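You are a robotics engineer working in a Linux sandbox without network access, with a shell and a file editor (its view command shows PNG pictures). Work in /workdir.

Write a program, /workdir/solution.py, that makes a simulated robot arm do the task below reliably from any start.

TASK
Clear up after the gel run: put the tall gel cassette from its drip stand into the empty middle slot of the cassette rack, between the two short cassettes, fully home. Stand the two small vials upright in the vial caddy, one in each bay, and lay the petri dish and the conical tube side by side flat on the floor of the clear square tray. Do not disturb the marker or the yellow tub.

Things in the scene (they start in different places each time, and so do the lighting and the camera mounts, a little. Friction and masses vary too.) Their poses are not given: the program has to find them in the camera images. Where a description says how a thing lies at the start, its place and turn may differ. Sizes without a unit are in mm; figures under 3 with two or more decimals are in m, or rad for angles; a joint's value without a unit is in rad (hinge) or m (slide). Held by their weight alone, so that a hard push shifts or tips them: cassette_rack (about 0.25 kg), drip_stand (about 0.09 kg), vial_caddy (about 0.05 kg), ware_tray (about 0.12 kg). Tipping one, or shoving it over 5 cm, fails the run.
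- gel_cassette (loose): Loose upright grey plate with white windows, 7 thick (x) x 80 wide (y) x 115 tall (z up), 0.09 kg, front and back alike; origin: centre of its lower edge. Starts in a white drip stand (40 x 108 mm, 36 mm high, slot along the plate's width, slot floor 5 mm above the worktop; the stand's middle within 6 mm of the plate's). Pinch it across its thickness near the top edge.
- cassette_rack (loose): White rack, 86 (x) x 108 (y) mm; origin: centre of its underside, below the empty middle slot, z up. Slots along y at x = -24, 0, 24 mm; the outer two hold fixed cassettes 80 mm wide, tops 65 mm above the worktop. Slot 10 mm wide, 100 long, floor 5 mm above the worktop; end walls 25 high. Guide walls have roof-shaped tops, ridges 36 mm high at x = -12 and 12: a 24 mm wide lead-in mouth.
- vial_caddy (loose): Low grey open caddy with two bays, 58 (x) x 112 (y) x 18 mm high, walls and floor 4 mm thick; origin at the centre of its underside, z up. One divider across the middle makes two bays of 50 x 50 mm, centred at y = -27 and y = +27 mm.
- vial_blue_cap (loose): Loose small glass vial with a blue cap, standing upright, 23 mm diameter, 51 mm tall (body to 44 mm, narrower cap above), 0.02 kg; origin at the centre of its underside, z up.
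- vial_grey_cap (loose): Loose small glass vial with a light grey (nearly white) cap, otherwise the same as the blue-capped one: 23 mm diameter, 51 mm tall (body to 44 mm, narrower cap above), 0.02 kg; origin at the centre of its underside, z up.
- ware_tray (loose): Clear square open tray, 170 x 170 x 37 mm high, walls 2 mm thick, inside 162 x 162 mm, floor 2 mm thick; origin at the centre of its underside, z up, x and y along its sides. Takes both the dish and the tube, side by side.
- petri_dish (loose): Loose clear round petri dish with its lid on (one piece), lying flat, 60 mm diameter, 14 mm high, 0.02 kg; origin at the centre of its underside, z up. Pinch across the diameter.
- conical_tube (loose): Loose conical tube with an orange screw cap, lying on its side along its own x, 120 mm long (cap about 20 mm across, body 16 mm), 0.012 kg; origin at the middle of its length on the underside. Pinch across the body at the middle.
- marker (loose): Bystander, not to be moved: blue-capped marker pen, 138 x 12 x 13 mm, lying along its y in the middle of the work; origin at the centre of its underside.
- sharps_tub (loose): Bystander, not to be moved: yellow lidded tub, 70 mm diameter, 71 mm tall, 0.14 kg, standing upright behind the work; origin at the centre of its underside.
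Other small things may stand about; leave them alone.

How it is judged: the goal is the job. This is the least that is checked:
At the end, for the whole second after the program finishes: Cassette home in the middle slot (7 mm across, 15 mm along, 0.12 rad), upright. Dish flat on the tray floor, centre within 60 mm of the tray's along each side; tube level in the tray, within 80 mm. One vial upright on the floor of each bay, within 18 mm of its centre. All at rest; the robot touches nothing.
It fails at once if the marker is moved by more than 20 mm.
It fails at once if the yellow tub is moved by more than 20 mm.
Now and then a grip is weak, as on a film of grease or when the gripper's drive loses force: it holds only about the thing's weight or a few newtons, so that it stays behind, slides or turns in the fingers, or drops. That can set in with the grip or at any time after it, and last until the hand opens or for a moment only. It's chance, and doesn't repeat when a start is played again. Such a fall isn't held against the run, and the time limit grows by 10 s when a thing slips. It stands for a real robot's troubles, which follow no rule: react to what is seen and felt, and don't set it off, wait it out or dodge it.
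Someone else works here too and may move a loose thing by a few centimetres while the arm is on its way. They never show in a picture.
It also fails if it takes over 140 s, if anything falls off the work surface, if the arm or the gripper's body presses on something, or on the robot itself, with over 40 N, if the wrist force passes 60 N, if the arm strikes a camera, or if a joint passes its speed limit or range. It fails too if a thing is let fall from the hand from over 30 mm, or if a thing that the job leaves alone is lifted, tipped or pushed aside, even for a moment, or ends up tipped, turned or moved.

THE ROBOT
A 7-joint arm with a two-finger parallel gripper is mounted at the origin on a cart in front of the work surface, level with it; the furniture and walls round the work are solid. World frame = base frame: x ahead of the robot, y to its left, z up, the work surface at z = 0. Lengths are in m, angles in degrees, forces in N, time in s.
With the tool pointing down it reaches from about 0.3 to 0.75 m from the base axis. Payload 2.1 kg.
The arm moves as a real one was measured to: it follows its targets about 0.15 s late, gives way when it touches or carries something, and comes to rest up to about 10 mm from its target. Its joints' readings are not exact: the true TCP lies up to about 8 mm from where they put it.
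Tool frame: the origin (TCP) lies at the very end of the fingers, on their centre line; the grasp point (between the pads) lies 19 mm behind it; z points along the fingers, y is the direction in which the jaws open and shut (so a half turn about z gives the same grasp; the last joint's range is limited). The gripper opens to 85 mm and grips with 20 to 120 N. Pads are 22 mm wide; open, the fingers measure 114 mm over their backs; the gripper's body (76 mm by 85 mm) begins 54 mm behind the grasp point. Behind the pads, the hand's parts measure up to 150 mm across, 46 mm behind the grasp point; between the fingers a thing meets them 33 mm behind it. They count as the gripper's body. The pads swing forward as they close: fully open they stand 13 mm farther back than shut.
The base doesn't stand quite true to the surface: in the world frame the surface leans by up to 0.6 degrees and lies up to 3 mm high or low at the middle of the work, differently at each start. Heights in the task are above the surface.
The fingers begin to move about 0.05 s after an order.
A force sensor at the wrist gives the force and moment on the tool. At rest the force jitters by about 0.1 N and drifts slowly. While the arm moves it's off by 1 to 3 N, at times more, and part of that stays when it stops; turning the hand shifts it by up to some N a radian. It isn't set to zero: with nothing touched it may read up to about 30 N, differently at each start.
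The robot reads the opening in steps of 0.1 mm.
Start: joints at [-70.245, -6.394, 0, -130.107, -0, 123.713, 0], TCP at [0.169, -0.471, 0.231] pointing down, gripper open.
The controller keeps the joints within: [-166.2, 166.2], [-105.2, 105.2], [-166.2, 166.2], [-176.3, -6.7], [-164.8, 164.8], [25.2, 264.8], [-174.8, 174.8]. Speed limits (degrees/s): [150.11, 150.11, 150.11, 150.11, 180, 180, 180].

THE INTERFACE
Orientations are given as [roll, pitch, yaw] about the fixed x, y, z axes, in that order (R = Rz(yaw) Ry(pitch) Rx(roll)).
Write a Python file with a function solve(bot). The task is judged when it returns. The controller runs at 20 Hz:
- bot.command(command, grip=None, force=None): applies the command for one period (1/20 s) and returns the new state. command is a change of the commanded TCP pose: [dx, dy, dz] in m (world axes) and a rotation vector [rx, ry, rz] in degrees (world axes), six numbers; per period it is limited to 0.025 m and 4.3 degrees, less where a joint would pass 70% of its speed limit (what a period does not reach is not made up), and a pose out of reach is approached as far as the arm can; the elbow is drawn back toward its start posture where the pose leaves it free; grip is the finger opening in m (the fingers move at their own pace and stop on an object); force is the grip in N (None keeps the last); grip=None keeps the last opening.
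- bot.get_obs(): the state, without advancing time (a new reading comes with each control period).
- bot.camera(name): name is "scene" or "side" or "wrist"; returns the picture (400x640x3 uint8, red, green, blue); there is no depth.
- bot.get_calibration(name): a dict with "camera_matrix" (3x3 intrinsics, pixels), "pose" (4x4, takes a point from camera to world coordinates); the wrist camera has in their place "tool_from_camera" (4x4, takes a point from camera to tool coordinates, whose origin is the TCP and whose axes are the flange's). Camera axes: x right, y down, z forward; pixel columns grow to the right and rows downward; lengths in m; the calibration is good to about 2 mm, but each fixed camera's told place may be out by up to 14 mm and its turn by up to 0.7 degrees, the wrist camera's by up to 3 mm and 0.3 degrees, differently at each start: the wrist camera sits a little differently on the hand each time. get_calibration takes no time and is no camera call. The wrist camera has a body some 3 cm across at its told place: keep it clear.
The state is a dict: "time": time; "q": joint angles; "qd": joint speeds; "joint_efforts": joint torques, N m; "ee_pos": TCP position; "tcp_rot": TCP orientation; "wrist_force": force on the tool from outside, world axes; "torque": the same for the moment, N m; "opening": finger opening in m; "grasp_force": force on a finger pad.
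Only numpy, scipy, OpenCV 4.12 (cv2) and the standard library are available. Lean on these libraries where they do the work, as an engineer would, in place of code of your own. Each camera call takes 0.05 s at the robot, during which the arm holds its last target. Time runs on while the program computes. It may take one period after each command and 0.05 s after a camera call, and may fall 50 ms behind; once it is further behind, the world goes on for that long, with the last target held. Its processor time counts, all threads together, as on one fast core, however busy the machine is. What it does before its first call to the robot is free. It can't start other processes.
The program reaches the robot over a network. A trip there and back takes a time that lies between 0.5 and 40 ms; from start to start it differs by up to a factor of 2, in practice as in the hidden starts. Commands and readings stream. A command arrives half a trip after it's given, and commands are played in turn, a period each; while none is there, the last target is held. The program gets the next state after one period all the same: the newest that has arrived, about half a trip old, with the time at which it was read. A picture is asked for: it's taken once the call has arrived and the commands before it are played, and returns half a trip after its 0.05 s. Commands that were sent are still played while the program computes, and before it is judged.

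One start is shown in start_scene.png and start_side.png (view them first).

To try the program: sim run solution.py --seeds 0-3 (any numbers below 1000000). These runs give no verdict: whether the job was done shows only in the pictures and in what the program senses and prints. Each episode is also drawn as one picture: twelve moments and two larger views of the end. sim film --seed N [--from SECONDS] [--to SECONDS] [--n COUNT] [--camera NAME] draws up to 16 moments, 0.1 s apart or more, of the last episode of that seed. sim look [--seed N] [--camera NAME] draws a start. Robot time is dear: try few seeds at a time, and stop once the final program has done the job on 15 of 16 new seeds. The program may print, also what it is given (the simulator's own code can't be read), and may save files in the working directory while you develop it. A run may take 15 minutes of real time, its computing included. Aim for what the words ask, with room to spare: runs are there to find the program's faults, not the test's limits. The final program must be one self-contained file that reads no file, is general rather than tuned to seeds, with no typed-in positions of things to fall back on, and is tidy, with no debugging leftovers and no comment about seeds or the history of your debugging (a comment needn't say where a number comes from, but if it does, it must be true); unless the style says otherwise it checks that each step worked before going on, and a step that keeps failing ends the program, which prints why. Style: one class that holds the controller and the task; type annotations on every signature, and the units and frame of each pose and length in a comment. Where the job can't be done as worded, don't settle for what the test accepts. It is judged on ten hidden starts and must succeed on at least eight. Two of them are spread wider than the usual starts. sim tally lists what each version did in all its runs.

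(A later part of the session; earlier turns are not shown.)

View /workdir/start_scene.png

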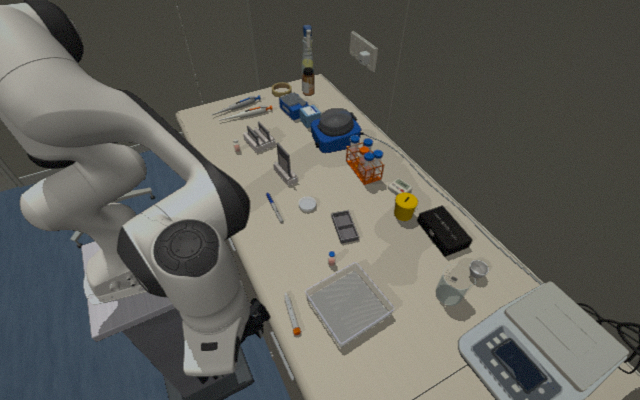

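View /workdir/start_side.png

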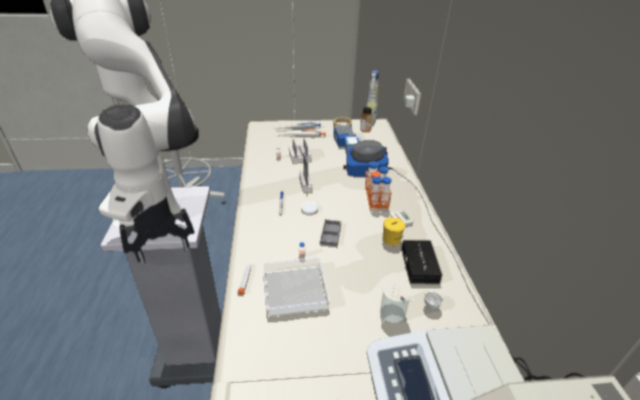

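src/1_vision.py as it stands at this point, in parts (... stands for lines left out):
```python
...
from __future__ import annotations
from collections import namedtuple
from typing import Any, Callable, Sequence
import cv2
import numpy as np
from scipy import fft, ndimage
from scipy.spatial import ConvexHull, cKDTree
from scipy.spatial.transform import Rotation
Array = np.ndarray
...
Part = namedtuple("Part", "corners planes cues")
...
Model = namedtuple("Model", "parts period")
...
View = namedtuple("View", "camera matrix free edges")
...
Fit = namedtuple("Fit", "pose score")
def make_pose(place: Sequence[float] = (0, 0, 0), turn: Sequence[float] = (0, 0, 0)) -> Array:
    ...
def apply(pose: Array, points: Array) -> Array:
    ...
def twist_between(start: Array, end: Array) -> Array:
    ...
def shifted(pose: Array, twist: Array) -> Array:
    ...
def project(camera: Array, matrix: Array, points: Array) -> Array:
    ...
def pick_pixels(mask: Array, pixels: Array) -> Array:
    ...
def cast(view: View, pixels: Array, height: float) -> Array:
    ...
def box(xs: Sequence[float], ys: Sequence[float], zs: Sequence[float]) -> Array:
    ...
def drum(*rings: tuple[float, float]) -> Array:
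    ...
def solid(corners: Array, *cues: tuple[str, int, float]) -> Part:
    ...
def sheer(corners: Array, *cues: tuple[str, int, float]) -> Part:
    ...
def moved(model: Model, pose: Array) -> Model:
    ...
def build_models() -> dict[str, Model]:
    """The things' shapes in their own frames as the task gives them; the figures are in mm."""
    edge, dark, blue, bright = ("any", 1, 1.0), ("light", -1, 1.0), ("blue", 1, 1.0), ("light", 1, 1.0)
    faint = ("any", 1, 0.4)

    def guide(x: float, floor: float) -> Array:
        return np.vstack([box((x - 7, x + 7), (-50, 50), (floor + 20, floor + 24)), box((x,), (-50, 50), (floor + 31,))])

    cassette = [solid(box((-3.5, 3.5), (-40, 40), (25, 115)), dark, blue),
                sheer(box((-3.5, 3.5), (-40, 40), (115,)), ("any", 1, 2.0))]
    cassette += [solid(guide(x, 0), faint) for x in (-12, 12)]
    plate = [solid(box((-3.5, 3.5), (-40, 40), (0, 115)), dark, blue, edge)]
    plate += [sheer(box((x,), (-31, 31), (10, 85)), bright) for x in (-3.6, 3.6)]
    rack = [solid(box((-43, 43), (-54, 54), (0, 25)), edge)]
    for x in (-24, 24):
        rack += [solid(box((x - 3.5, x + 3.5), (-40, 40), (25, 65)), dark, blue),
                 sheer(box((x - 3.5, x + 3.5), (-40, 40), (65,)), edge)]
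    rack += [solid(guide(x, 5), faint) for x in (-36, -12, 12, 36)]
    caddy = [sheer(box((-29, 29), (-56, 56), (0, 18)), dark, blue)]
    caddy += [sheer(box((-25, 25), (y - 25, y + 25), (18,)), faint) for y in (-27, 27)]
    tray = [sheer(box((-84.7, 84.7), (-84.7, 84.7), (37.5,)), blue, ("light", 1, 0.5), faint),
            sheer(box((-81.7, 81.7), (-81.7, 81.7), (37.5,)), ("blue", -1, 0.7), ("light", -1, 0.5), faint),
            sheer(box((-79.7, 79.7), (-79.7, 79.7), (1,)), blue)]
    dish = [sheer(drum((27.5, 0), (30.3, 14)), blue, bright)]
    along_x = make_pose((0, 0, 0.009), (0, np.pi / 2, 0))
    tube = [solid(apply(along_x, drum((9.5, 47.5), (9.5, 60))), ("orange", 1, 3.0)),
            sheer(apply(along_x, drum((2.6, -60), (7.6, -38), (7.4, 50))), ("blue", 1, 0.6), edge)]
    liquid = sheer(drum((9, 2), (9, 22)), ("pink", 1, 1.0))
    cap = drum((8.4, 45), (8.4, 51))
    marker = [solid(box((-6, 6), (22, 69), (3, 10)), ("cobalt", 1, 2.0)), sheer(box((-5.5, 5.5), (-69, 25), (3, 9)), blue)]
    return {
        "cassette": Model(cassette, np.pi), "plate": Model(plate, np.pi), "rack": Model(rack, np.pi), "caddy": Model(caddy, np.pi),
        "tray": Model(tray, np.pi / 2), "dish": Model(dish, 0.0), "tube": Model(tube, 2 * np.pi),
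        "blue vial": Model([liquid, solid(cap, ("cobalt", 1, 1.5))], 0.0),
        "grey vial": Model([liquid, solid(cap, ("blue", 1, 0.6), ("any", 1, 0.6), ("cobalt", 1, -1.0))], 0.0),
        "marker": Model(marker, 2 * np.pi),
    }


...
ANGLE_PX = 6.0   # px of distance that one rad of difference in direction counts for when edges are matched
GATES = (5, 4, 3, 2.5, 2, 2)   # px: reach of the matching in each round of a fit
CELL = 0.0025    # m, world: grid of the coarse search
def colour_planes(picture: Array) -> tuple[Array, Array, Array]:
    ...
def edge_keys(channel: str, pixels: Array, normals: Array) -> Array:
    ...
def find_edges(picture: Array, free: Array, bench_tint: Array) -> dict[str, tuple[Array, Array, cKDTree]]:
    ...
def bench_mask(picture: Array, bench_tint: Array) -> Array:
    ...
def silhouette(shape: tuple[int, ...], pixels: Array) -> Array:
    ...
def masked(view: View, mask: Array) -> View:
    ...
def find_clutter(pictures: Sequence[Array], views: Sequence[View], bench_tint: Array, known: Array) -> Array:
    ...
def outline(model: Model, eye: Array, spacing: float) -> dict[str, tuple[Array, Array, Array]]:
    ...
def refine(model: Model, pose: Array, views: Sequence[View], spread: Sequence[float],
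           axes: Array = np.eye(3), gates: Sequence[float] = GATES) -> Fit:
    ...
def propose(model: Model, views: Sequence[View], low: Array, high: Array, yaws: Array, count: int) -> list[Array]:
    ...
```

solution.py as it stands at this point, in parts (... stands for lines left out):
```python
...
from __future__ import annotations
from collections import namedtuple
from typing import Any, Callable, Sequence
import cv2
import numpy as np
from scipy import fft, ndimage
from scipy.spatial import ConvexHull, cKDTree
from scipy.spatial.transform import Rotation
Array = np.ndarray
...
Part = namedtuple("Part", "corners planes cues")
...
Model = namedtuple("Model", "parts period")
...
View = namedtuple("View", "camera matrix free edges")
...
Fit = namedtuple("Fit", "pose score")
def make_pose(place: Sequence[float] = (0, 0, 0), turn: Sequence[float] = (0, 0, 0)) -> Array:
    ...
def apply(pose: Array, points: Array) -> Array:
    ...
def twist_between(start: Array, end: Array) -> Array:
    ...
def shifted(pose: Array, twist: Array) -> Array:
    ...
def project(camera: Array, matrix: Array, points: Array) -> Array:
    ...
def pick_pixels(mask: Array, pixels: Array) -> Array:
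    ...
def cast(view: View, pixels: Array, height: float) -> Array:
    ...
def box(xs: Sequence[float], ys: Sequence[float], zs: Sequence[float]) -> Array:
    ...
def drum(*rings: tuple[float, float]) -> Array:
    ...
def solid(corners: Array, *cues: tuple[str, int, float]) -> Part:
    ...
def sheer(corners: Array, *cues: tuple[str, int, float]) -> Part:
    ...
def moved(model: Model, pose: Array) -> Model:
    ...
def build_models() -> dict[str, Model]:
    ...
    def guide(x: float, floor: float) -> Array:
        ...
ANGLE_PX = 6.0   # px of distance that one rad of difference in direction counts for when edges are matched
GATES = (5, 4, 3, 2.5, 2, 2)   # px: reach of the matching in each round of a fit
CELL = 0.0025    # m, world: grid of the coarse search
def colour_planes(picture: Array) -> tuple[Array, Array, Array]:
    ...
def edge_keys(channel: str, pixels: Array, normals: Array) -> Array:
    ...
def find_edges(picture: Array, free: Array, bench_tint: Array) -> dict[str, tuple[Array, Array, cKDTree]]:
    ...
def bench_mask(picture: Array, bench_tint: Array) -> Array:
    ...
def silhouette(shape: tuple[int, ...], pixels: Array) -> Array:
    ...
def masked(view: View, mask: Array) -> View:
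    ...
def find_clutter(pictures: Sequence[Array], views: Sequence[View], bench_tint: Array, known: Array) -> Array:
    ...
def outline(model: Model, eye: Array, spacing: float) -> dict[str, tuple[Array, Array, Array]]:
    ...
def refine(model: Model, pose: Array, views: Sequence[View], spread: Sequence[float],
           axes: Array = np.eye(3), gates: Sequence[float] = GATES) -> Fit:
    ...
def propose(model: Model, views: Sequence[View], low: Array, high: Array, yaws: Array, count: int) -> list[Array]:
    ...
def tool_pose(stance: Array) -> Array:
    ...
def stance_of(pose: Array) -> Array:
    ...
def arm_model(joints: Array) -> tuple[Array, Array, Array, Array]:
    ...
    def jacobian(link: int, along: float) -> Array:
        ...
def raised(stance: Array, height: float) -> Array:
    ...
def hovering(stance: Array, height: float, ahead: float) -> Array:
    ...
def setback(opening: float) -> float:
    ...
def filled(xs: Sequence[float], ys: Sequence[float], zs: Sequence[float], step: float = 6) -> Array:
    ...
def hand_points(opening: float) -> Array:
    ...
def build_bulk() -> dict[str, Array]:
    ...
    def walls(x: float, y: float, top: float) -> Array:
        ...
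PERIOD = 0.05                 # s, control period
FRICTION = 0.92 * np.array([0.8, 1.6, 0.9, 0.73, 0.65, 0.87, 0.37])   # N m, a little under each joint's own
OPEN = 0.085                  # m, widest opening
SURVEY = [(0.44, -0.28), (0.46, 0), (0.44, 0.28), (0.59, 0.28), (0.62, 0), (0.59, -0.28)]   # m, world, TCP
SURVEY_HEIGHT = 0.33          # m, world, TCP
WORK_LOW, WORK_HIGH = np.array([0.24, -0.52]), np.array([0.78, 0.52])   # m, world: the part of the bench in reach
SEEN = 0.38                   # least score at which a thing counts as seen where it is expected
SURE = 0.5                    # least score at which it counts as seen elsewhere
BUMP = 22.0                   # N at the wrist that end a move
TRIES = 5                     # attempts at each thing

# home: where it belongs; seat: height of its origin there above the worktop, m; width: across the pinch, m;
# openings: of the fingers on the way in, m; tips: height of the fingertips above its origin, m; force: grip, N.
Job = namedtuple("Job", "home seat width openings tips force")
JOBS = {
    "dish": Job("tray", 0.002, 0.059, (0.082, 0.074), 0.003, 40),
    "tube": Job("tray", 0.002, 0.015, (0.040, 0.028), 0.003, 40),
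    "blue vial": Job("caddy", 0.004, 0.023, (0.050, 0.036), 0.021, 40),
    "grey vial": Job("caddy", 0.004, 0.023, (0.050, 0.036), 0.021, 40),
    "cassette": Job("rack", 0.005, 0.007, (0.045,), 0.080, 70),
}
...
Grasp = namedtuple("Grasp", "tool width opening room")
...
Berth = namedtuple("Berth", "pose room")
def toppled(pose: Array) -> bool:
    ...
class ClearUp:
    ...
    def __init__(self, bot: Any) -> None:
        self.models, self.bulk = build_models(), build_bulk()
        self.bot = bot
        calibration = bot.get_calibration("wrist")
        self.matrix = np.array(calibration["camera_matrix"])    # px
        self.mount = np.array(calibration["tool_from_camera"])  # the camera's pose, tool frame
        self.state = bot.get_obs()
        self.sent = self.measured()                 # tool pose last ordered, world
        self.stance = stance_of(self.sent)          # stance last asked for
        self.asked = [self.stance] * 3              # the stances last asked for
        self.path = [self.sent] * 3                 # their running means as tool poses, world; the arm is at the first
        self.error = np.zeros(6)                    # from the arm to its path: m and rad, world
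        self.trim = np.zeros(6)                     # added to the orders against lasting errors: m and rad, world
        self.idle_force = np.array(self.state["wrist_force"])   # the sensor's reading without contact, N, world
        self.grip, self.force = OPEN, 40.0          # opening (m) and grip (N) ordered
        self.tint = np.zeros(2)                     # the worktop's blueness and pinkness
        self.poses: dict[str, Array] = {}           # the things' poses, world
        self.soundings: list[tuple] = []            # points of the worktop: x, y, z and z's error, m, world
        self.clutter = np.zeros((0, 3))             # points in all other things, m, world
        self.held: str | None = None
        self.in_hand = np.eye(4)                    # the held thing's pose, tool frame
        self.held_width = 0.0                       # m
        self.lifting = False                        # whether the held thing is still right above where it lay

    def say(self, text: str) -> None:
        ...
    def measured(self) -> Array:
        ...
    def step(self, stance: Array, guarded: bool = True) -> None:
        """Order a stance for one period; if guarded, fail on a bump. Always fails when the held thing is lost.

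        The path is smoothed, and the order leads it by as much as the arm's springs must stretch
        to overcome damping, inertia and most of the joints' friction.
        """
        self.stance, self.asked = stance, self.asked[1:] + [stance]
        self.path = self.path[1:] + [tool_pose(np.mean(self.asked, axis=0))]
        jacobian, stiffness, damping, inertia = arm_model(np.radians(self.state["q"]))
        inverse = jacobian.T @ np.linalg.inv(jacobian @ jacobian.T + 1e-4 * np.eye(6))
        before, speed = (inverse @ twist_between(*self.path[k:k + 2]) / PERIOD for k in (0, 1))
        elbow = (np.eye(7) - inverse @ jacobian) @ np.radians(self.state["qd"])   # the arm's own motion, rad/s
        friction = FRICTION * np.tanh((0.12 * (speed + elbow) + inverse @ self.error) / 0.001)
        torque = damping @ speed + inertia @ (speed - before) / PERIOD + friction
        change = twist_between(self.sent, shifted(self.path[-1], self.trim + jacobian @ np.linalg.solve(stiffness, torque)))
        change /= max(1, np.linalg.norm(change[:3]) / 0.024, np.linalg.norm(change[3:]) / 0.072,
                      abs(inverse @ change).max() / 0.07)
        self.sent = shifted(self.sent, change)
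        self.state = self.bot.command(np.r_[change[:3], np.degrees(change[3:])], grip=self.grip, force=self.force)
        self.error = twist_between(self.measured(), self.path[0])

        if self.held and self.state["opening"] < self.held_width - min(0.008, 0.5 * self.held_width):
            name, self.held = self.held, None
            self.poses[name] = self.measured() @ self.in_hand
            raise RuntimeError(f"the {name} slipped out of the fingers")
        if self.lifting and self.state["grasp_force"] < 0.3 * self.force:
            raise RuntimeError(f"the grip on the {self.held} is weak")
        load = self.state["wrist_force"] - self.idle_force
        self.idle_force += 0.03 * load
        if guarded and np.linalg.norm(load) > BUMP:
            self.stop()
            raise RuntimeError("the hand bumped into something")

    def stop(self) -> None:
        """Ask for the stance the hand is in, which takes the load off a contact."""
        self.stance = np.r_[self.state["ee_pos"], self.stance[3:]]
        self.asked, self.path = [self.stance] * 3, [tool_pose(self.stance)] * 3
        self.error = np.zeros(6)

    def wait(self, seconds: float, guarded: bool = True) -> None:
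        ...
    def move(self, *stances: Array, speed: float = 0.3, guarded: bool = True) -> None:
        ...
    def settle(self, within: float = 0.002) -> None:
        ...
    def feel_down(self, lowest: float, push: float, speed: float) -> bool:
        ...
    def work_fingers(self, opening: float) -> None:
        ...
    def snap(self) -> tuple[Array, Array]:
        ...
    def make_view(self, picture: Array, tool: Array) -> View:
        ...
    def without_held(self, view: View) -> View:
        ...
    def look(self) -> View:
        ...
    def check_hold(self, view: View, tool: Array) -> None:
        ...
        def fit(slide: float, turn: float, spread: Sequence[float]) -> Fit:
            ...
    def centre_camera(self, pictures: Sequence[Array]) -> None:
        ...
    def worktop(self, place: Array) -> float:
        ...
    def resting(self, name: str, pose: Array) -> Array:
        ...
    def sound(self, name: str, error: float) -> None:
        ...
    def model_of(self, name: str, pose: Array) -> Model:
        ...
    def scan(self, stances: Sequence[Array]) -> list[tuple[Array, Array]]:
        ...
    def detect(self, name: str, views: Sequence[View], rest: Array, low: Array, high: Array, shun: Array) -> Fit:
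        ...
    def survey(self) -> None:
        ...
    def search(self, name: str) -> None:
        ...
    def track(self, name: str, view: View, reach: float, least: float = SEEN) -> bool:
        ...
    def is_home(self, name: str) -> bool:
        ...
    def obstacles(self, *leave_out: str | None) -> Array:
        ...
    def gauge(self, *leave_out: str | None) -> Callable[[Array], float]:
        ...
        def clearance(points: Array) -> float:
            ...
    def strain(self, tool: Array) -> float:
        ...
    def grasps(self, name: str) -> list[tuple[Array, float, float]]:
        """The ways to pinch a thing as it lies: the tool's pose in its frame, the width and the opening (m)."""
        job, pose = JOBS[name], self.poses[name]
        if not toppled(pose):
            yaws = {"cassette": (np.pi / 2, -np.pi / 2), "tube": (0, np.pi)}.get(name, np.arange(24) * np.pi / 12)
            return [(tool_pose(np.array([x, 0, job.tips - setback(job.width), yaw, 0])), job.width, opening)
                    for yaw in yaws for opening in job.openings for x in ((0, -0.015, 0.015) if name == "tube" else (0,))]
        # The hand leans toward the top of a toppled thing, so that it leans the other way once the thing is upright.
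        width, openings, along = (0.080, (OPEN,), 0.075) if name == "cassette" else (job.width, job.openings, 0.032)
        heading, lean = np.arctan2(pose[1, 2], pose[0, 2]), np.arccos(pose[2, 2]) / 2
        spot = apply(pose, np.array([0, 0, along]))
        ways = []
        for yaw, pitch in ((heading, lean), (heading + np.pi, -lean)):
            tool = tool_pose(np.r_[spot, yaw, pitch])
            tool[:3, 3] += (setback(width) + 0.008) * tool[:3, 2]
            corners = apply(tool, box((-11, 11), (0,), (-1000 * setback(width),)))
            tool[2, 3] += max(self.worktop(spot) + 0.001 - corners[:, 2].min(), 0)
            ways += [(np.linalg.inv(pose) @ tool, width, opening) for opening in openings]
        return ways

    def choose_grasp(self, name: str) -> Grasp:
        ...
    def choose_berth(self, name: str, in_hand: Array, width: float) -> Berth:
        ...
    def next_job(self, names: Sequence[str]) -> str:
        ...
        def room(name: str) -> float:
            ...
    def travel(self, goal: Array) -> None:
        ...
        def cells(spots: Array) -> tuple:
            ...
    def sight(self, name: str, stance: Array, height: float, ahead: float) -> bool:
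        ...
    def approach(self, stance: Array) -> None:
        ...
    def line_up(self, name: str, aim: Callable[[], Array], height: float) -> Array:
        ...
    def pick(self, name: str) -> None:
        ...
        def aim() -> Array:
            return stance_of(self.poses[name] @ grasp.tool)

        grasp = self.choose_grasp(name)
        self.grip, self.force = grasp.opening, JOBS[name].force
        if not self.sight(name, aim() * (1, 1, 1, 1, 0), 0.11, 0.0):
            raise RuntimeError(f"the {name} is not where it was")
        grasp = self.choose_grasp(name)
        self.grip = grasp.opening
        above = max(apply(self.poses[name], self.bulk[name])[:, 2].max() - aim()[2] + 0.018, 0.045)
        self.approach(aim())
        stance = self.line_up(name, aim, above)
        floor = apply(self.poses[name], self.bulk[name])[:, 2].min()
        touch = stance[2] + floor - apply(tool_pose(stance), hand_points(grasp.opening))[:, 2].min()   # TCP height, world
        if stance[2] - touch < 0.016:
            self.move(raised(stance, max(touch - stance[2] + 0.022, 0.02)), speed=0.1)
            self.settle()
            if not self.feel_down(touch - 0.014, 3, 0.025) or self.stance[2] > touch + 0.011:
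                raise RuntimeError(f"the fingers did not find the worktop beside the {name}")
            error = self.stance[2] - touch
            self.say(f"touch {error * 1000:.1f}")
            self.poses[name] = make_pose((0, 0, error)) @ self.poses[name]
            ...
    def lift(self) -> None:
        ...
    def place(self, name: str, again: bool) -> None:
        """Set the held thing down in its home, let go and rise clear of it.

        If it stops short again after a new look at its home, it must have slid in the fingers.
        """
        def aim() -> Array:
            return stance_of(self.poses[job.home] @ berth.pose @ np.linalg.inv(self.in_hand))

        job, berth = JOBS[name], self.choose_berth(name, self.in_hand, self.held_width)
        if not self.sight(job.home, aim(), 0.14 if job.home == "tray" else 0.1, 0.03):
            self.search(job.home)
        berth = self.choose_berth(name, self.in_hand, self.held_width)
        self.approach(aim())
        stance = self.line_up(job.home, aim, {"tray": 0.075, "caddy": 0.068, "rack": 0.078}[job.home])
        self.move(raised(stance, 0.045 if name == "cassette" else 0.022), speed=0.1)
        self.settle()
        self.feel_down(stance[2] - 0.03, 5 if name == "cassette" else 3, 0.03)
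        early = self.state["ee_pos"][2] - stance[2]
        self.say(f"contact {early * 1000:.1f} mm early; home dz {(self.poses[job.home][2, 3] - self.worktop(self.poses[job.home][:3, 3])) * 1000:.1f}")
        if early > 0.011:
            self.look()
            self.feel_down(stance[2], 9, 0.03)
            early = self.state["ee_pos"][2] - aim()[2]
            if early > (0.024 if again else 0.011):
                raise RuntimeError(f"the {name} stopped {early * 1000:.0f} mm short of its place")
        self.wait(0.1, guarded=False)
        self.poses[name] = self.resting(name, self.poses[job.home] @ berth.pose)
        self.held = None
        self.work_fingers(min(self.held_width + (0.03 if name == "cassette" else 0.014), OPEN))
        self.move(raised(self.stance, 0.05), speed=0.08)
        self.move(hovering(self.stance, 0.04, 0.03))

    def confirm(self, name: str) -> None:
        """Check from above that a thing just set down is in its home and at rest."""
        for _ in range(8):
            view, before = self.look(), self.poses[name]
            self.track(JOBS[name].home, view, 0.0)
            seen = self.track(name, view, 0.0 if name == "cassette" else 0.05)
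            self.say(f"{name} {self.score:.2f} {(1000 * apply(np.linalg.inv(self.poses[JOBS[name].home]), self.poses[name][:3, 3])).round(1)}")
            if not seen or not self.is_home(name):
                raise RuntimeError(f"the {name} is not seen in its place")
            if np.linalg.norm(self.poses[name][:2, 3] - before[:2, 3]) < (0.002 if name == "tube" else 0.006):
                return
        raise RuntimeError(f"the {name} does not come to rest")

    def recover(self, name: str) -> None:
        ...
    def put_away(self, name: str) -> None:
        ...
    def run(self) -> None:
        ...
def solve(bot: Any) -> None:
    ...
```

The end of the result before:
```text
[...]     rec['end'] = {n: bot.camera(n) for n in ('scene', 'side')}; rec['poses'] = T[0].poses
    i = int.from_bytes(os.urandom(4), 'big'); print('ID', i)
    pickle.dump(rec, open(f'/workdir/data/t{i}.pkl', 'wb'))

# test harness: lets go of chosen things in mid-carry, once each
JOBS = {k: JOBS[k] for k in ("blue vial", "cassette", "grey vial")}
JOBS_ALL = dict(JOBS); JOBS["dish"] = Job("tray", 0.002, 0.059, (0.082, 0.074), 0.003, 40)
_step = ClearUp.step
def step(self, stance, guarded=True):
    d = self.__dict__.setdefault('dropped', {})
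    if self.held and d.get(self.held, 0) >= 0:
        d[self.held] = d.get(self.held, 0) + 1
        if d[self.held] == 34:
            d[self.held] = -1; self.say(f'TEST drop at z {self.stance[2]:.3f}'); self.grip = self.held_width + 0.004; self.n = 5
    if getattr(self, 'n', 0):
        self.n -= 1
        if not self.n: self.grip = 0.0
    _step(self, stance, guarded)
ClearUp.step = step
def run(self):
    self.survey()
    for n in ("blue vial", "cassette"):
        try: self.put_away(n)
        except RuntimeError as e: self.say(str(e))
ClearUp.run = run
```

```bash
cd /workdir; sed -n 205,410p src/2_task.py; sim tally
```

View /workdir/start_scene.png

```text
        for tick in range(1, int(np.ceil((begins[-1] + spans[-1]) / PERIOD)) + 1):
            share = np.clip((tick * PERIOD - begins) / spans, 0, 1)
            self.step(start + (share ** 2 * (3 - 2 * share)) @ legs, guarded)

    def settle(self, within: float = 0.002) -> None:
        """Hold the stance until the TCP is this near it (m) and true in its turn, or for a second at most."""
        self.wait(0.25)
        for tick in range(16):
            if np.linalg.norm(self.error[:3]) < within and np.linalg.norm(self.error[3:]) < 6 * within:
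                break
            self.trim += 0.12 * self.error * (tick > 3)
            self.step(self.stance)

    def feel_down(self, lowest: float, push: float, speed: float) -> bool:
        """Lower the TCP (m/s) until it meets this upward force (N; True) or reaches this height (m, world)."""
        readings = []
        for _ in range(4):
            self.step(self.stance)
            readings.append(self.state["wrist_force"])
        rest = np.mean(readings, axis=0)
        for _ in range(int((self.stance[2] - lowest) / speed / PERIOD) + 12):
            self.step(raised(self.stance, -min(speed * PERIOD, self.stance[2] - lowest)), guarded=False)
            load = self.state["wrist_force"] - rest
            if load[2] > push or np.linalg.norm(load) > push + 6:
                self.stop()
                return True
            if self.state["ee_pos"][2] < lowest + 0.002:
                break
        return False

    def work_fingers(self, opening: float) -> None:
        """Order an opening (m) and wait until the fingers stand still."""
        self.grip = opening
        self.wait(0.2, guarded=False)
        for _ in range(30):
            before = self.state["opening"]
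            self.step(self.stance, guarded=False)
            if abs(self.state["opening"] - before) < 0.0003:
                break

    # ---- seeing
    def snap(self) -> tuple[Array, Array]:
        """A wrist picture, taken once the arm has come to rest, and the tool's pose (world) at the time."""
        self.wait(0.25)
        picture = self.bot.camera("wrist")
        self.state = self.bot.get_obs()
        return picture, self.measured()

    def make_view(self, picture: Array, tool: Array) -> View:
        """Edges of a picture taken at this tool pose (world), leaving out the hand."""
        inner, back = 500 * self.state["opening"], 1000 * setback(self.state["opening"])   # mm, tool frame
        free = np.zeros(picture.shape[:2], bool)
        knuckles = project(self.mount, self.matrix, box((-11,), (0,), (-back - 22,)))[0, 1]
        left, right = project(self.mount, self.matrix, box((11,), (inner, -inner), (-back,)))[:, 0].astype(int)
        free[2:int(knuckles) + 26, 2:-2] = free[2:335, left:right] = True
        for side in (-1, 1):
            finger = np.vstack([box((-8, 11), (side * inner, side * (inner + 8)), (-back,)),
                                box((-11, 11), (side * inner, side * (inner + 17)), (-back - 20, -back - 40))])
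            free &= ~silhouette(free.shape, project(self.mount, self.matrix, finger))
        return View(tool @ self.mount, self.matrix, free, find_edges(picture, free, self.tint))

    def without_held(self, view: View) -> View:
        """The view without the thing in the hand."""
        if not self.held:
            return view
        held = project(self.mount, self.matrix, apply(self.in_hand, self.bulk[self.held]))
        return masked(view, ~silhouette(view.free.shape, held))

    def look(self) -> View:
        """A view from where the hand is. What it holds is checked in it and then left out."""
        picture, tool = self.snap()
        view = self.make_view(picture, tool)
        if self.held:
            self.check_hold(view, tool)
        return self.without_held(view)

    def check_hold(self, view: View, tool: Array) -> None:
        """Follow the held thing if it has slid or turned between the pads; tool: the tool's pose, world."""
        model = self.models["plate" if self.held == "cassette" else self.held]
        pads = make_pose((0, 0, -0.008))

        def fit(slide: float, turn: float, spread: Sequence[float]) -> Fit:
            guess = make_pose((0, 0, slide)) @ pads @ make_pose(turn=(0, turn, 0)) @ np.linalg.inv(pads) @ self.in_hand
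            return refine(model, tool @ guess, [view], spread, tool[:3, :3])
        still = fit(0, 0, (0.002, 0.001, 0.001, 0.01, 0.01, 0.01))
        if still.score > 0.6:
            return
        starts = [(slide, 0) for slide in (0.005, 0.011, 0.017, 0.023)] * (JOBS[self.held].home != "tray")
        starts += [(0, sign * turn) for sign in (-1, 1) for turn in ((0.12, 0.25, 0.4, 0.6, 0.85) if self.held == "tube" else (0.3, 0.55))]
        best = max((fit(*start, (0.003, 0.0005, 0.004, 0.005, 0.1, 0.005)) for start in starts), key=lambda f: f.score)
        self.say(f"hold {self.held} {still.score:.2f} {best.score:.2f} {twist_between(self.in_hand, np.linalg.inv(tool) @ best.pose).round(3)}") if best.score > still.score + 0.1 else None
        pose, points = np.linalg.inv(tool) @ best.pose, self.bulk[self.held]
        shift = np.linalg.norm(apply(pose, points) - apply(self.in_hand, points), axis=1).max()
        if best.score > max(still.score + 0.25, 0.55) and shift > 0.007:
            self.say(f"the {self.held} has shifted by {shift * 1000:.0f} mm in the fingers")
            self.in_hand = pose

    def centre_camera(self, pictures: Sequence[Array]) -> None:
        """Correct the camera's mount along the tool's y and z from where the open fingers show in the pictures."""
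        corner = np.array([[0.007, 0, -setback(self.state["opening"])]])   # between the tips' far corners, m, tool frame
        column, row = project(self.mount, self.matrix, corner)[0].astype(int)
        backdrop = np.max(pictures, axis=0).mean(axis=2)   # only the fingers are dark in all the pictures
        line = backdrop[row - 5:row + 5].mean(axis=0)
        dark = line < (np.median(line[column - 60:column + 60]) + line.min()) / 2
        left, right = column - np.argmax(dark[column::-1]), column + np.argmax(dark[column:])
        if right - left > 100:
            depth = self.matrix[0, 0] * self.state["opening"] / (right - left)
            ray = np.r_[(((left + right) / 2, row) - self.matrix[:2, 2]) / self.matrix[0, 0], 1]
            told = apply(np.linalg.inv(self.mount), corner[0])
            shift = self.mount[:3, :3] @ (told - ray * depth)
            self.mount[1:3, 3] += np.clip(shift[1:], -0.005, 0.005)

    def worktop(self, place: Array) -> float:
        """Height of the worktop (m, world) at a place (m, world): a plane through the soundings, the near ones first."""
        soundings = np.array(self.soundings).reshape(-1, 4)
        offsets = soundings[:, :2] - place[:2]
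        weights = 1 / np.hypot(soundings[:, 3], 0.01 * np.linalg.norm(offsets, axis=1))
        rows = np.vstack([np.c_[np.ones(len(offsets)), offsets] * weights[:, None], np.diag((200, 100, 100))])
        return np.linalg.lstsq(rows, np.r_[soundings[:, 2] * weights, 0, 0, 0], rcond=None)[0][0]

    def resting(self, name: str, pose: Array) -> Array:
        """The pose (world) raised or lowered until the thing rests on the floor that is under it."""
        floor = self.worktop(pose[:3, 3])
        if name == "cassette" and not toppled(pose):
            floor += JOBS[name].seat
        elif name in JOBS:
            for home, seat in (("tray", JOBS["dish"].seat), ("caddy", JOBS["blue vial"].seat)):
                inside = apply(np.linalg.inv(self.poses[home]), pose[:3, 3])
                floor += seat * np.all(abs(inside[:2]) < self.bulk[home][:, :2].max(axis=0))
        return make_pose((0, 0, floor - apply(pose, self.bulk[name])[:, 2].min())) @ pose

    def sound(self, name: str, error: float) -> None:
        """Note the worktop's height under a thing whose own height is known to within this error (m)."""
        place = self.poses[name][:3, 3]
        self.soundings.append((*place[:2], self.worktop(place) + place[2] - self.resting(name, self.poses[name])[2, 3], error))

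    def model_of(self, name: str, pose: Array) -> Model:
        """How a thing looks in this pose (world)."""
        if not toppled(pose):
            return self.models[name]
        return self.models["plate" if name == "cassette" else name]._replace(period=2 * np.pi)

    def scan(self, stances: Sequence[Array]) -> list[tuple[Array, Array]]:
        """A picture and the tool's pose (world) from each stance."""
        shots = []
        for stance in stances:
            self.move(stance, speed=0.33)
            shots.append(self.snap())
        return shots

    def detect(self, name: str, views: Sequence[View], rest: Array, low: Array, high: Array, shun: Array) -> Fit:
        """The best match for a thing between the corners low and high (m, world), away from the points shun.

        rest: its pose (world) before it is turned about the vertical and shifted along the worktop.
        """
        model = self.model_of(name, rest)
        yaws = np.arange(0, model.period or 0.01, 0.052 if name == "tray" else 0.105)
        taken = cKDTree(shun[:, :2])
        guesses = [pose @ rest for pose in propose(moved(model, rest), views, low, high, yaws, 60)
                   if taken.query(pose[:2, 3])[0] > 0.01][:8 if name == "cassette" else 4]
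        tilt = 0.1 * toppled(rest)
        spread = (0.01, 0.01, 0.005, tilt, tilt, 0.1)
        fits = sorted((refine(model, pose, views, spread) for pose in guesses), key=lambda fit: -fit.score)
        if fits and fits[0].score < 0.55:   # perhaps caught on a neighbouring edge
            fits += [refine(model, make_pose((x, y, 0)) @ fit.pose, views, spread)
                     for fit in fits[:2] for x in (-0.005, 0.005) for y in (-0.005, 0.005)]
        return max(fits, key=lambda fit: fit.score, default=Fit(rest, 0.0))

    def survey(self) -> None:
        """Photograph the bench from above and find every thing on it."""
        shots = self.scan([np.array([x, y, SURVEY_HEIGHT, 0, 0]) for x, y in SURVEY])
        pictures = [picture for picture, _ in shots]
        self.tint = np.median([colour_planes(picture[100:240:2, ::2])[1:] for picture in pictures], axis=(0, 2, 3))
        self.centre_camera(pictures)
        views = [masked(self.make_view(picture, tool), bench_mask(picture, self.tint)) for picture, tool in shots]
        for name in ("rack", "tray", "dish", "blue vial", "grey vial", "marker", "tube", "caddy", "cassette"):
            rise = JOBS[name].seat if name == "cassette" else 0.0
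            fit = self.detect(name, views, make_pose((0, 0, rise)), WORK_LOW, WORK_HIGH, self.obstacles())
            self.say(f"{name} at {fit.pose[:3, 3].round(3)}, score {fit.score:.2f}")
            if fit.score < 0.2:
                raise RuntimeError(f"the {name} is nowhere to be seen")
            self.poses[name] = fit.pose
            self.soundings.append((*fit.pose[:2, 3], fit.pose[2, 3] - rise, 0.004))
        self.poses["stand"] = make_pose((0, 0, -JOBS["cassette"].seat)) @ self.poses["cassette"]
        self.clutter = find_clutter(pictures, views, self.tint, self.obstacles())

    def search(self, name: str) -> None:
        """Find a thing that has fallen or gone astray, however it lies: first nearby, then all over the bench."""
        place = np.clip(self.poses[name][:2, 3], WORK_LOW + 0.1, WORK_HIGH - 0.1)
        rests = [np.eye(4)] + [make_pose(turn=(0, np.pi / 2, 0))] * (name in JOBS and JOBS[name].home != "tray")
        shun = self.obstacles(*((name, "stand", "rack", "tray", "caddy") if name in JOBS else (name, *JOBS)))
        nearby = [np.r_[place + (0.04, side), 0.24, 0, 0] for side in (-0.06, 0.06)]
        everywhere = [np.array([x, y, SURVEY_HEIGHT, 0, 0]) for x, y in SURVEY]
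        for stances, reach, least in ((nearby, 0.2, SURE), (everywhere, 1.0, SEEN)):
            self.travel(stances[0])
            views = [self.without_held(masked(self.make_view(picture, tool), bench_mask(picture, self.tint)))
                     for picture, tool in self.scan(stances)]
            low, high = np.maximum(place - reach, WORK_LOW), np.minimum(place + reach, WORK_HIGH + 0.05)
            lifts = [self.resting(name, make_pose((*place, 0)) @ rest)[2, 3] for rest in rests]
            fits = [self.detect(name, views, make_pose((0, 0, lift)) @ rest, low, high, shun) for rest, lift in zip(rests, lifts)]
            fit = max(fits, key=lambda f: f.score)
            self.say(f"search {[round(f.score, 2) for f in fits]} {fit.pose[:3].round(3).tolist()}")
            if fit.score >= least:
                self.poses[name] = fit.pose
                return
        raise RuntimeError(f"the {name} is nowhere to be seen")
version 1, p0.py: 1 runs, on seeds 0; peak wrist force 0 N, highest fall 0 mm, largest shift of a thing to be left alone 0 mm
version 2, p1.py: 3 runs, on seeds 0-2; peak wrist force 2 N, highest fall 0 mm, largest shift of a thing to be left alone 0 mm
version 3, p2.py: 12 runs, on seeds 3-14; peak wrist force 3 N, highest fall 0 mm, largest shift of a thing to be left alone 0 mm
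version 4, dev.py: 2 runs, on seeds 3-4; peak wrist force 16 N, highest fall 0 mm, largest shift of a thing to be left alone 5 mm
version 5, mt.py: 1 runs, on seeds 3; peak wrist force 3 N, highest fall 0 mm, largest shift of a thing to be left alone 0 mm
version 6, dev.py: 4 runs, on seeds 5,8,11,13; peak wrist force 16 N, highest fall 7 mm, largest shift of a thing to be left alone 1 mm
version 7, dev.py: 4 runs, on seeds 13,15-17; peak wrist force 16 N, highest fall 0 mm, largest shift of a thing to be left alone 1 mm
version 8, dev.py: 4 runs, on seeds 6,16,18-19; peak wrist force 15 N, highest fall 0 mm, largest shift of a thing to be left alone 2 mm
version 9, dev.py: 3 runs, on seeds 20-22; peak wrist force 62 N, highest fall 99 mm, largest shift of a thing to be left alone 3 mm
The program as it stands hasn't run.
```

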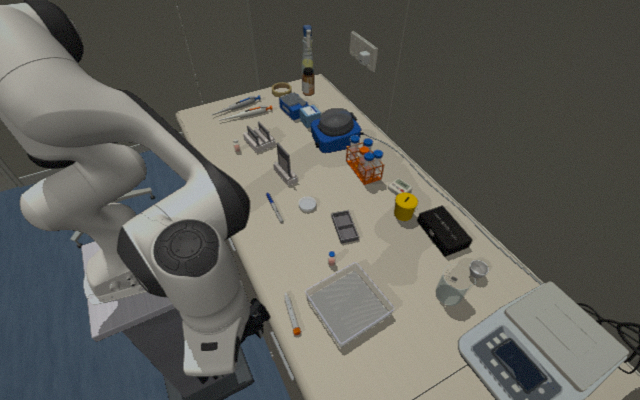

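```bash
cd /workdir; sed -n 408,455p src/2_task.py; cat tr.py; ls data | head -80
```

```text
                self.poses[name] = fit.pose
                return
        raise RuntimeError(f"the {name} is nowhere to be seen")

    def track(self, name: str, view: View, reach: float, least: float = SEEN) -> bool:
        """Find a thing again within this reach (m) of where it was; what stands in it is taken along."""
        before = self.resting(name, self.poses[name])
        model, place = self.model_of(name, before), before[:2, 3]
        rest = make_pose((*-place, 0)) @ before
        guesses = [self.poses[name]]
        if reach:
            yaws = np.linspace(-0.42, 0.42, 9) if model.period else np.zeros(1)
            guesses += [pose @ rest for pose in propose(moved(model, rest), [view], place - reach, place + reach, yaws, 3)]
        spread = (0.01, 0.01, 0.002 if name in JOBS else 0.006, 0, 0, 0.1 * bool(model.period))
        gates = (10, 8, 6) * (name == "tray") + GATES
        fits = [refine(model, guess, [view], spread, gates=gates) for guess in guesses]
        fit = max(fits, key=lambda f: f.score - 0.06 * (np.linalg.norm(f.pose[:2, 3] - place) > 0.01))
        self.score = fit.score
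        if fit.score < least:
            return False
        along = [other for other, job in JOBS.items() if job.home == name and other != self.held and self.is_home(other)]
        if name == "cassette" and np.linalg.norm(self.poses["stand"][:2, 3] - place) < 0.01:
            along.append("stand")
        for other in along:
            self.poses[other] = fit.pose @ np.linalg.inv(self.poses[name]) @ self.poses[other]
        self.poses[name] = fit.pose
        return True

    def is_home(self, name: str) -> bool:
        """Whether a thing, as last seen, is where it belongs."""
        home = JOBS[name].home
        pose = np.linalg.inv(self.poses[home]) @ self.poses[name]
        x, y = abs(pose[:2, 3])
        if home == "rack":
            return not toppled(pose) and x < 0.006 and y < 0.013 and abs(pose[0, 1]) < 0.08
        if home == "caddy":
            return not toppled(pose) and max(x, abs(y - 0.027)) < 0.015
        return abs(apply(pose, self.bulk[name])[:, :2]).max() < 0.085

    # ---- planning
    def obstacles(self, *leave_out: str | None) -> Array:
        """Points (m, world) in all known things but these, after one far below the bench."""
        return np.vstack([np.full((1, 3), -1.0)] + [apply(pose, self.bulk[name]) for name, pose in self.poses.items()
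                                                    if name not in leave_out])

    def gauge(self, *leave_out: str | None) -> Callable[[Array], float]:
        """A function that gives the clearance (m, up to 0.018) of points (m, world) from all things but these."""
        known, other = cKDTree(self.obstacles(*leave_out)), cKDTree(self.clutter)
import pickle,sys
exec(open('src/1_vision.py').read()+open('src/2_task.py').read())
np.set_printoptions(precision=1,suppress=True,linewidth=200)
D=pickle.load(open(f'data/e{sys.argv[1]}.pkl','rb'));f0=None
for o,st,g,h,*_ in D['states'][::int(sys.argv[4]) if len(sys.argv)>4 else 1]:
    if float(sys.argv[2])<=o['time']<=float(sys.argv[3]):
        if f0 is None: f0=o['wrist_force']
        T=make_pose(o['ee_pos'],Rotation.from_euler('xyz',o['tcp_rot'],degrees=True).as_rotvec())
        print('%.2f z%.1f/%.1f'%(o['time'],st[2]*1e3,o['ee_pos'][2]*1e3),(o['ee_pos']-st[:3])[:2]*1e3,np.degrees(twist_between(tool_pose(st),T)[3:]),'F',o['wrist_force']-f0,'o%.1f g%.1f'%(o['opening']*1e3,o['grasp_force']),h or '')
a0.pkl
a1.pkl
a10.pkl
a11.pkl
a12.pkl
a13.pkl
a14.pkl
a2.pkl
a3.pkl
a4.pkl
a5.pkl
a6.pkl
a7.pkl
a8.pkl
a9.pkl
e11.pkl
e13.pkl
e15.pkl
e16.pkl
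e17.pkl
e18.pkl
e19.pkl
e20.pkl
e21.pkl
e3.pkl
e4.pkl
e5.pkl
e6.pkl
e8.pkl
mt.pkl
o0.png
o1.png
o10.png
o11.png
o12.png
o13.png
o14.png
o2.png
o3.png
o4.png
o5.png
o6.png
o7.png
o8.png
o9.png
r0.pk
r1.pk
r10.pk
r11.pk
r12.pk
r13.pk
r14.pk
r2.pk
r3.pk
r4.pk
r5.pk
r6.pk
r7.pk
r8.pk
r9.pk
```

```bash
cd /workdir; cp src/2_task.py src/2_task.bak; python3 - <<'F'
import re
p='src/2_task.py'; s=open(p).read()
def rep(a,b,n=1):
    global s
    assert s.count(a)==n,(a,s.count(a))
    s=s.replace(a,b)
rep('''        self.trim = np.zeros(6)                     # added to the orders against lasting errors: m and rad, world
''','')
rep('''        self.grip, self.force = OPEN''','''        self.load = np.zeros(3)                     # force of contacts on the hand, N, world
        self.grip, self.force = OPEN''')
rep('''right above where it lay
''','''right above where it lay
        self.falls: list[Array] = []                # where things have fallen during the present job, m, world
''')
rep("shifted(self.path[-1], self.trim + jacobian @","shifted(self.path[-1], jacobian @")
rep('''            self.poses[name] = self.measured() @ self.in_hand
            raise''','''            self.poses[name] = self.measured() @ self.in_hand
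            if not self.lifting:
                self.falls.append(self.poses[name][:3, 3])
            raise''')
rep('''        load = self.state["wrist_force"] - self.idle_force
        self.idle_force += 0.03 * load
        if guarded and np.linalg.norm(load) > BUMP:''','''        self.load = self.state["wrist_force"] - self.idle_force
        self.idle_force += (0.015 if self.touching() else 0.06) * self.load
        if guarded and np.linalg.norm(self.load) > BUMP:''')
rep('''    def stop(self)''','''    def touching(self) -> bool:
        """Whether the wrist feels more than the sensor's own errors explain."""
        return np.linalg.norm(self.load) > TOUCH

    def stop(self)''')
rep('BUMP = 22.0                   # N at the wrist that end a move','TOUCH, BUMP = 7.0, 16.0       # N at the wrist that mean a contact, and that end a move')
a=s.index('    def settle('); b=s.index('    def feel_down')
s=s[:a]+'''    def settle(self, within: float = 0.002) -> None:
        """Hold the stance until the TCP is this near it (m) and true in its turn; a lasting error is trimmed out."""
        def miss() -> float:
            return max(np.linalg.norm(self.error[:3]), np.linalg.norm(self.error[3:]) / 6)

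        self.wait(0.25)
        for tick in range(40):
            if miss() < within + 0.004 * (tick > 15):
                return
            if tick > 3 and not self.touching():
                self.sent = shifted(self.sent, -0.12 * self.error)
            self.step(self.stance)
        self.stop()
        raise RuntimeError("the arm does not get to where it is sent")

'''+s[b:]
rep('''        rest = np.mean(readings, axis=0)
''','''        rest = np.mean(readings, axis=0)
        if self.touching() and push < TOUCH:
            self.stop()
            return True
''')
rep('''        self.wait(0.25)
        picture =''','''        self.settle(0.012)
        picture =''')
rep('''        self.say(f"hold {self.held} {still.score:.2f} {best.score:.2f} {twist_between(self.in_hand, np.linalg.inv(tool) @ best.pose).round(3)}") if best.score > still.score + 0.1 else None
''','')
rep('''            self.say(f"search {[round(f.score, 2) for f in fits]} {fit.pose[:3].round(3).tolist()}")
            if fit.score >= least:
''','''            if fit.score >= least:
                self.say(f"found the {name} again at {fit.pose[:3, 3].round(3)}, {'lying' if toppled(fit.pose) else 'as it should stand'}")
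''')
rep('''        self.score = fit.score
''','')
rep('''        place = np.clip(self.poses[name][:2, 3], WORK_LOW + 0.1, WORK_HIGH - 0.1)
''','''        place = np.clip(self.poses[name][:2, 3], WORK_LOW + 0.1, WORK_HIGH - 0.1)
        place *= min(1, 0.66 / np.linalg.norm(place))
''')
# toppled grasps
rep("(0.080, (OPEN,), 0.075)","(0.077, (OPEN,), 0.075)")
rep("heading, lean = np.arctan2(pose[1, 2], pose[0, 2]), np.arccos(pose[2, 2]) / 2","heading, fall = np.arctan2(pose[1, 2], pose[0, 2]), np.arccos(pose[2, 2])")
rep("((heading, lean), (heading + np.pi, -lean)):","((heading, fall / 2), (heading + np.pi, -fall / 2), (heading + np.pi, -fall / 3)):")
rep('''            self.say(f"touch {error * 1000:.1f}")
''','')
rep('''        self.say(f"contact {early * 1000:.1f} mm early; home dz {(self.poses[job.home][2, 3] - self.worktop(self.poses[job.home][:3, 3])) * 1000:.1f}")
''','')
rep('''            self.say(f"{name} {self.score:.2f} {(1000 * apply(np.linalg.inv(self.poses[JOBS[name].home]), self.poses[name][:3, 3])).round(1)}")
''','')
open(p,'w').write(s)
p='src/1_vision.py'; s=open(p).read()
rep("(-31, 31), (10, 85))","(-31, 31), (15, 81))")
open(p,'w').write(s)
F
cat src/1_vision.py src/2_task.py > /tmp/s.py; python3 - <<'F'
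import pickle,glob
exec(open('/tmp/s.py').read())
np.set_printoptions(precision=3,suppress=True)
for p in (0.5,-0.5):
    T=tool_pose(np.array([0,0,0,0,p]));print(p,'z',T[:3,2],'cam',apply(T,np.array([-0.07,0,-0.12])))
for f in sorted(glob.glob('/workdir/data/e*.pkl')):
    D=pickle.load(open(f,'rb')); idle=D['states'][0][0]['wrist_force'].copy(); L=[]
    for r in D['states']:
        l=r[0]['wrist_force']-idle; n=np.linalg.norm(l); idle+=(0.015 if n>7 else 0.06)*l; L.append((n,r[0]['ee_pos'][2]))
    L=np.array(L); print(f[-8:], 'high',L[L[:,1]>0.13,0].max().round(1),'all',L[:,0].max().round(1), (L[:,0]>7).sum())
F
```

```text
0.5 z [-0.479 -0.    -0.878] cam [-0.004  0.     0.139]
-0.5 z [ 0.479 -0.    -0.878] cam [-0.119  0.     0.072]
/e11.pkl high 3.2 all 27.3 12
/e13.pkl high 2.8 all 15.6 21
/e15.pkl high 5.5 all 16.3 9
/e16.pkl high 3.8 all 21.0 8
/e17.pkl high 4.1 all 19.0 12
/e18.pkl high 4.1 all 15.1 11
/e19.pkl high 4.9 all 15.3 7
/e20.pkl high 10.5 all 21.9 48
/e21.pkl high 5.8 all 16.4 28
a/e3.pkl high 3.4 all 20.2 16
a/e4.pkl high 3.6 all 17.0 15
a/e5.pkl high 3.4 all 17.2 7
a/e6.pkl high 3.3 all 18.1 12
a/e8.pkl high 3.6 all 23.0 11
```

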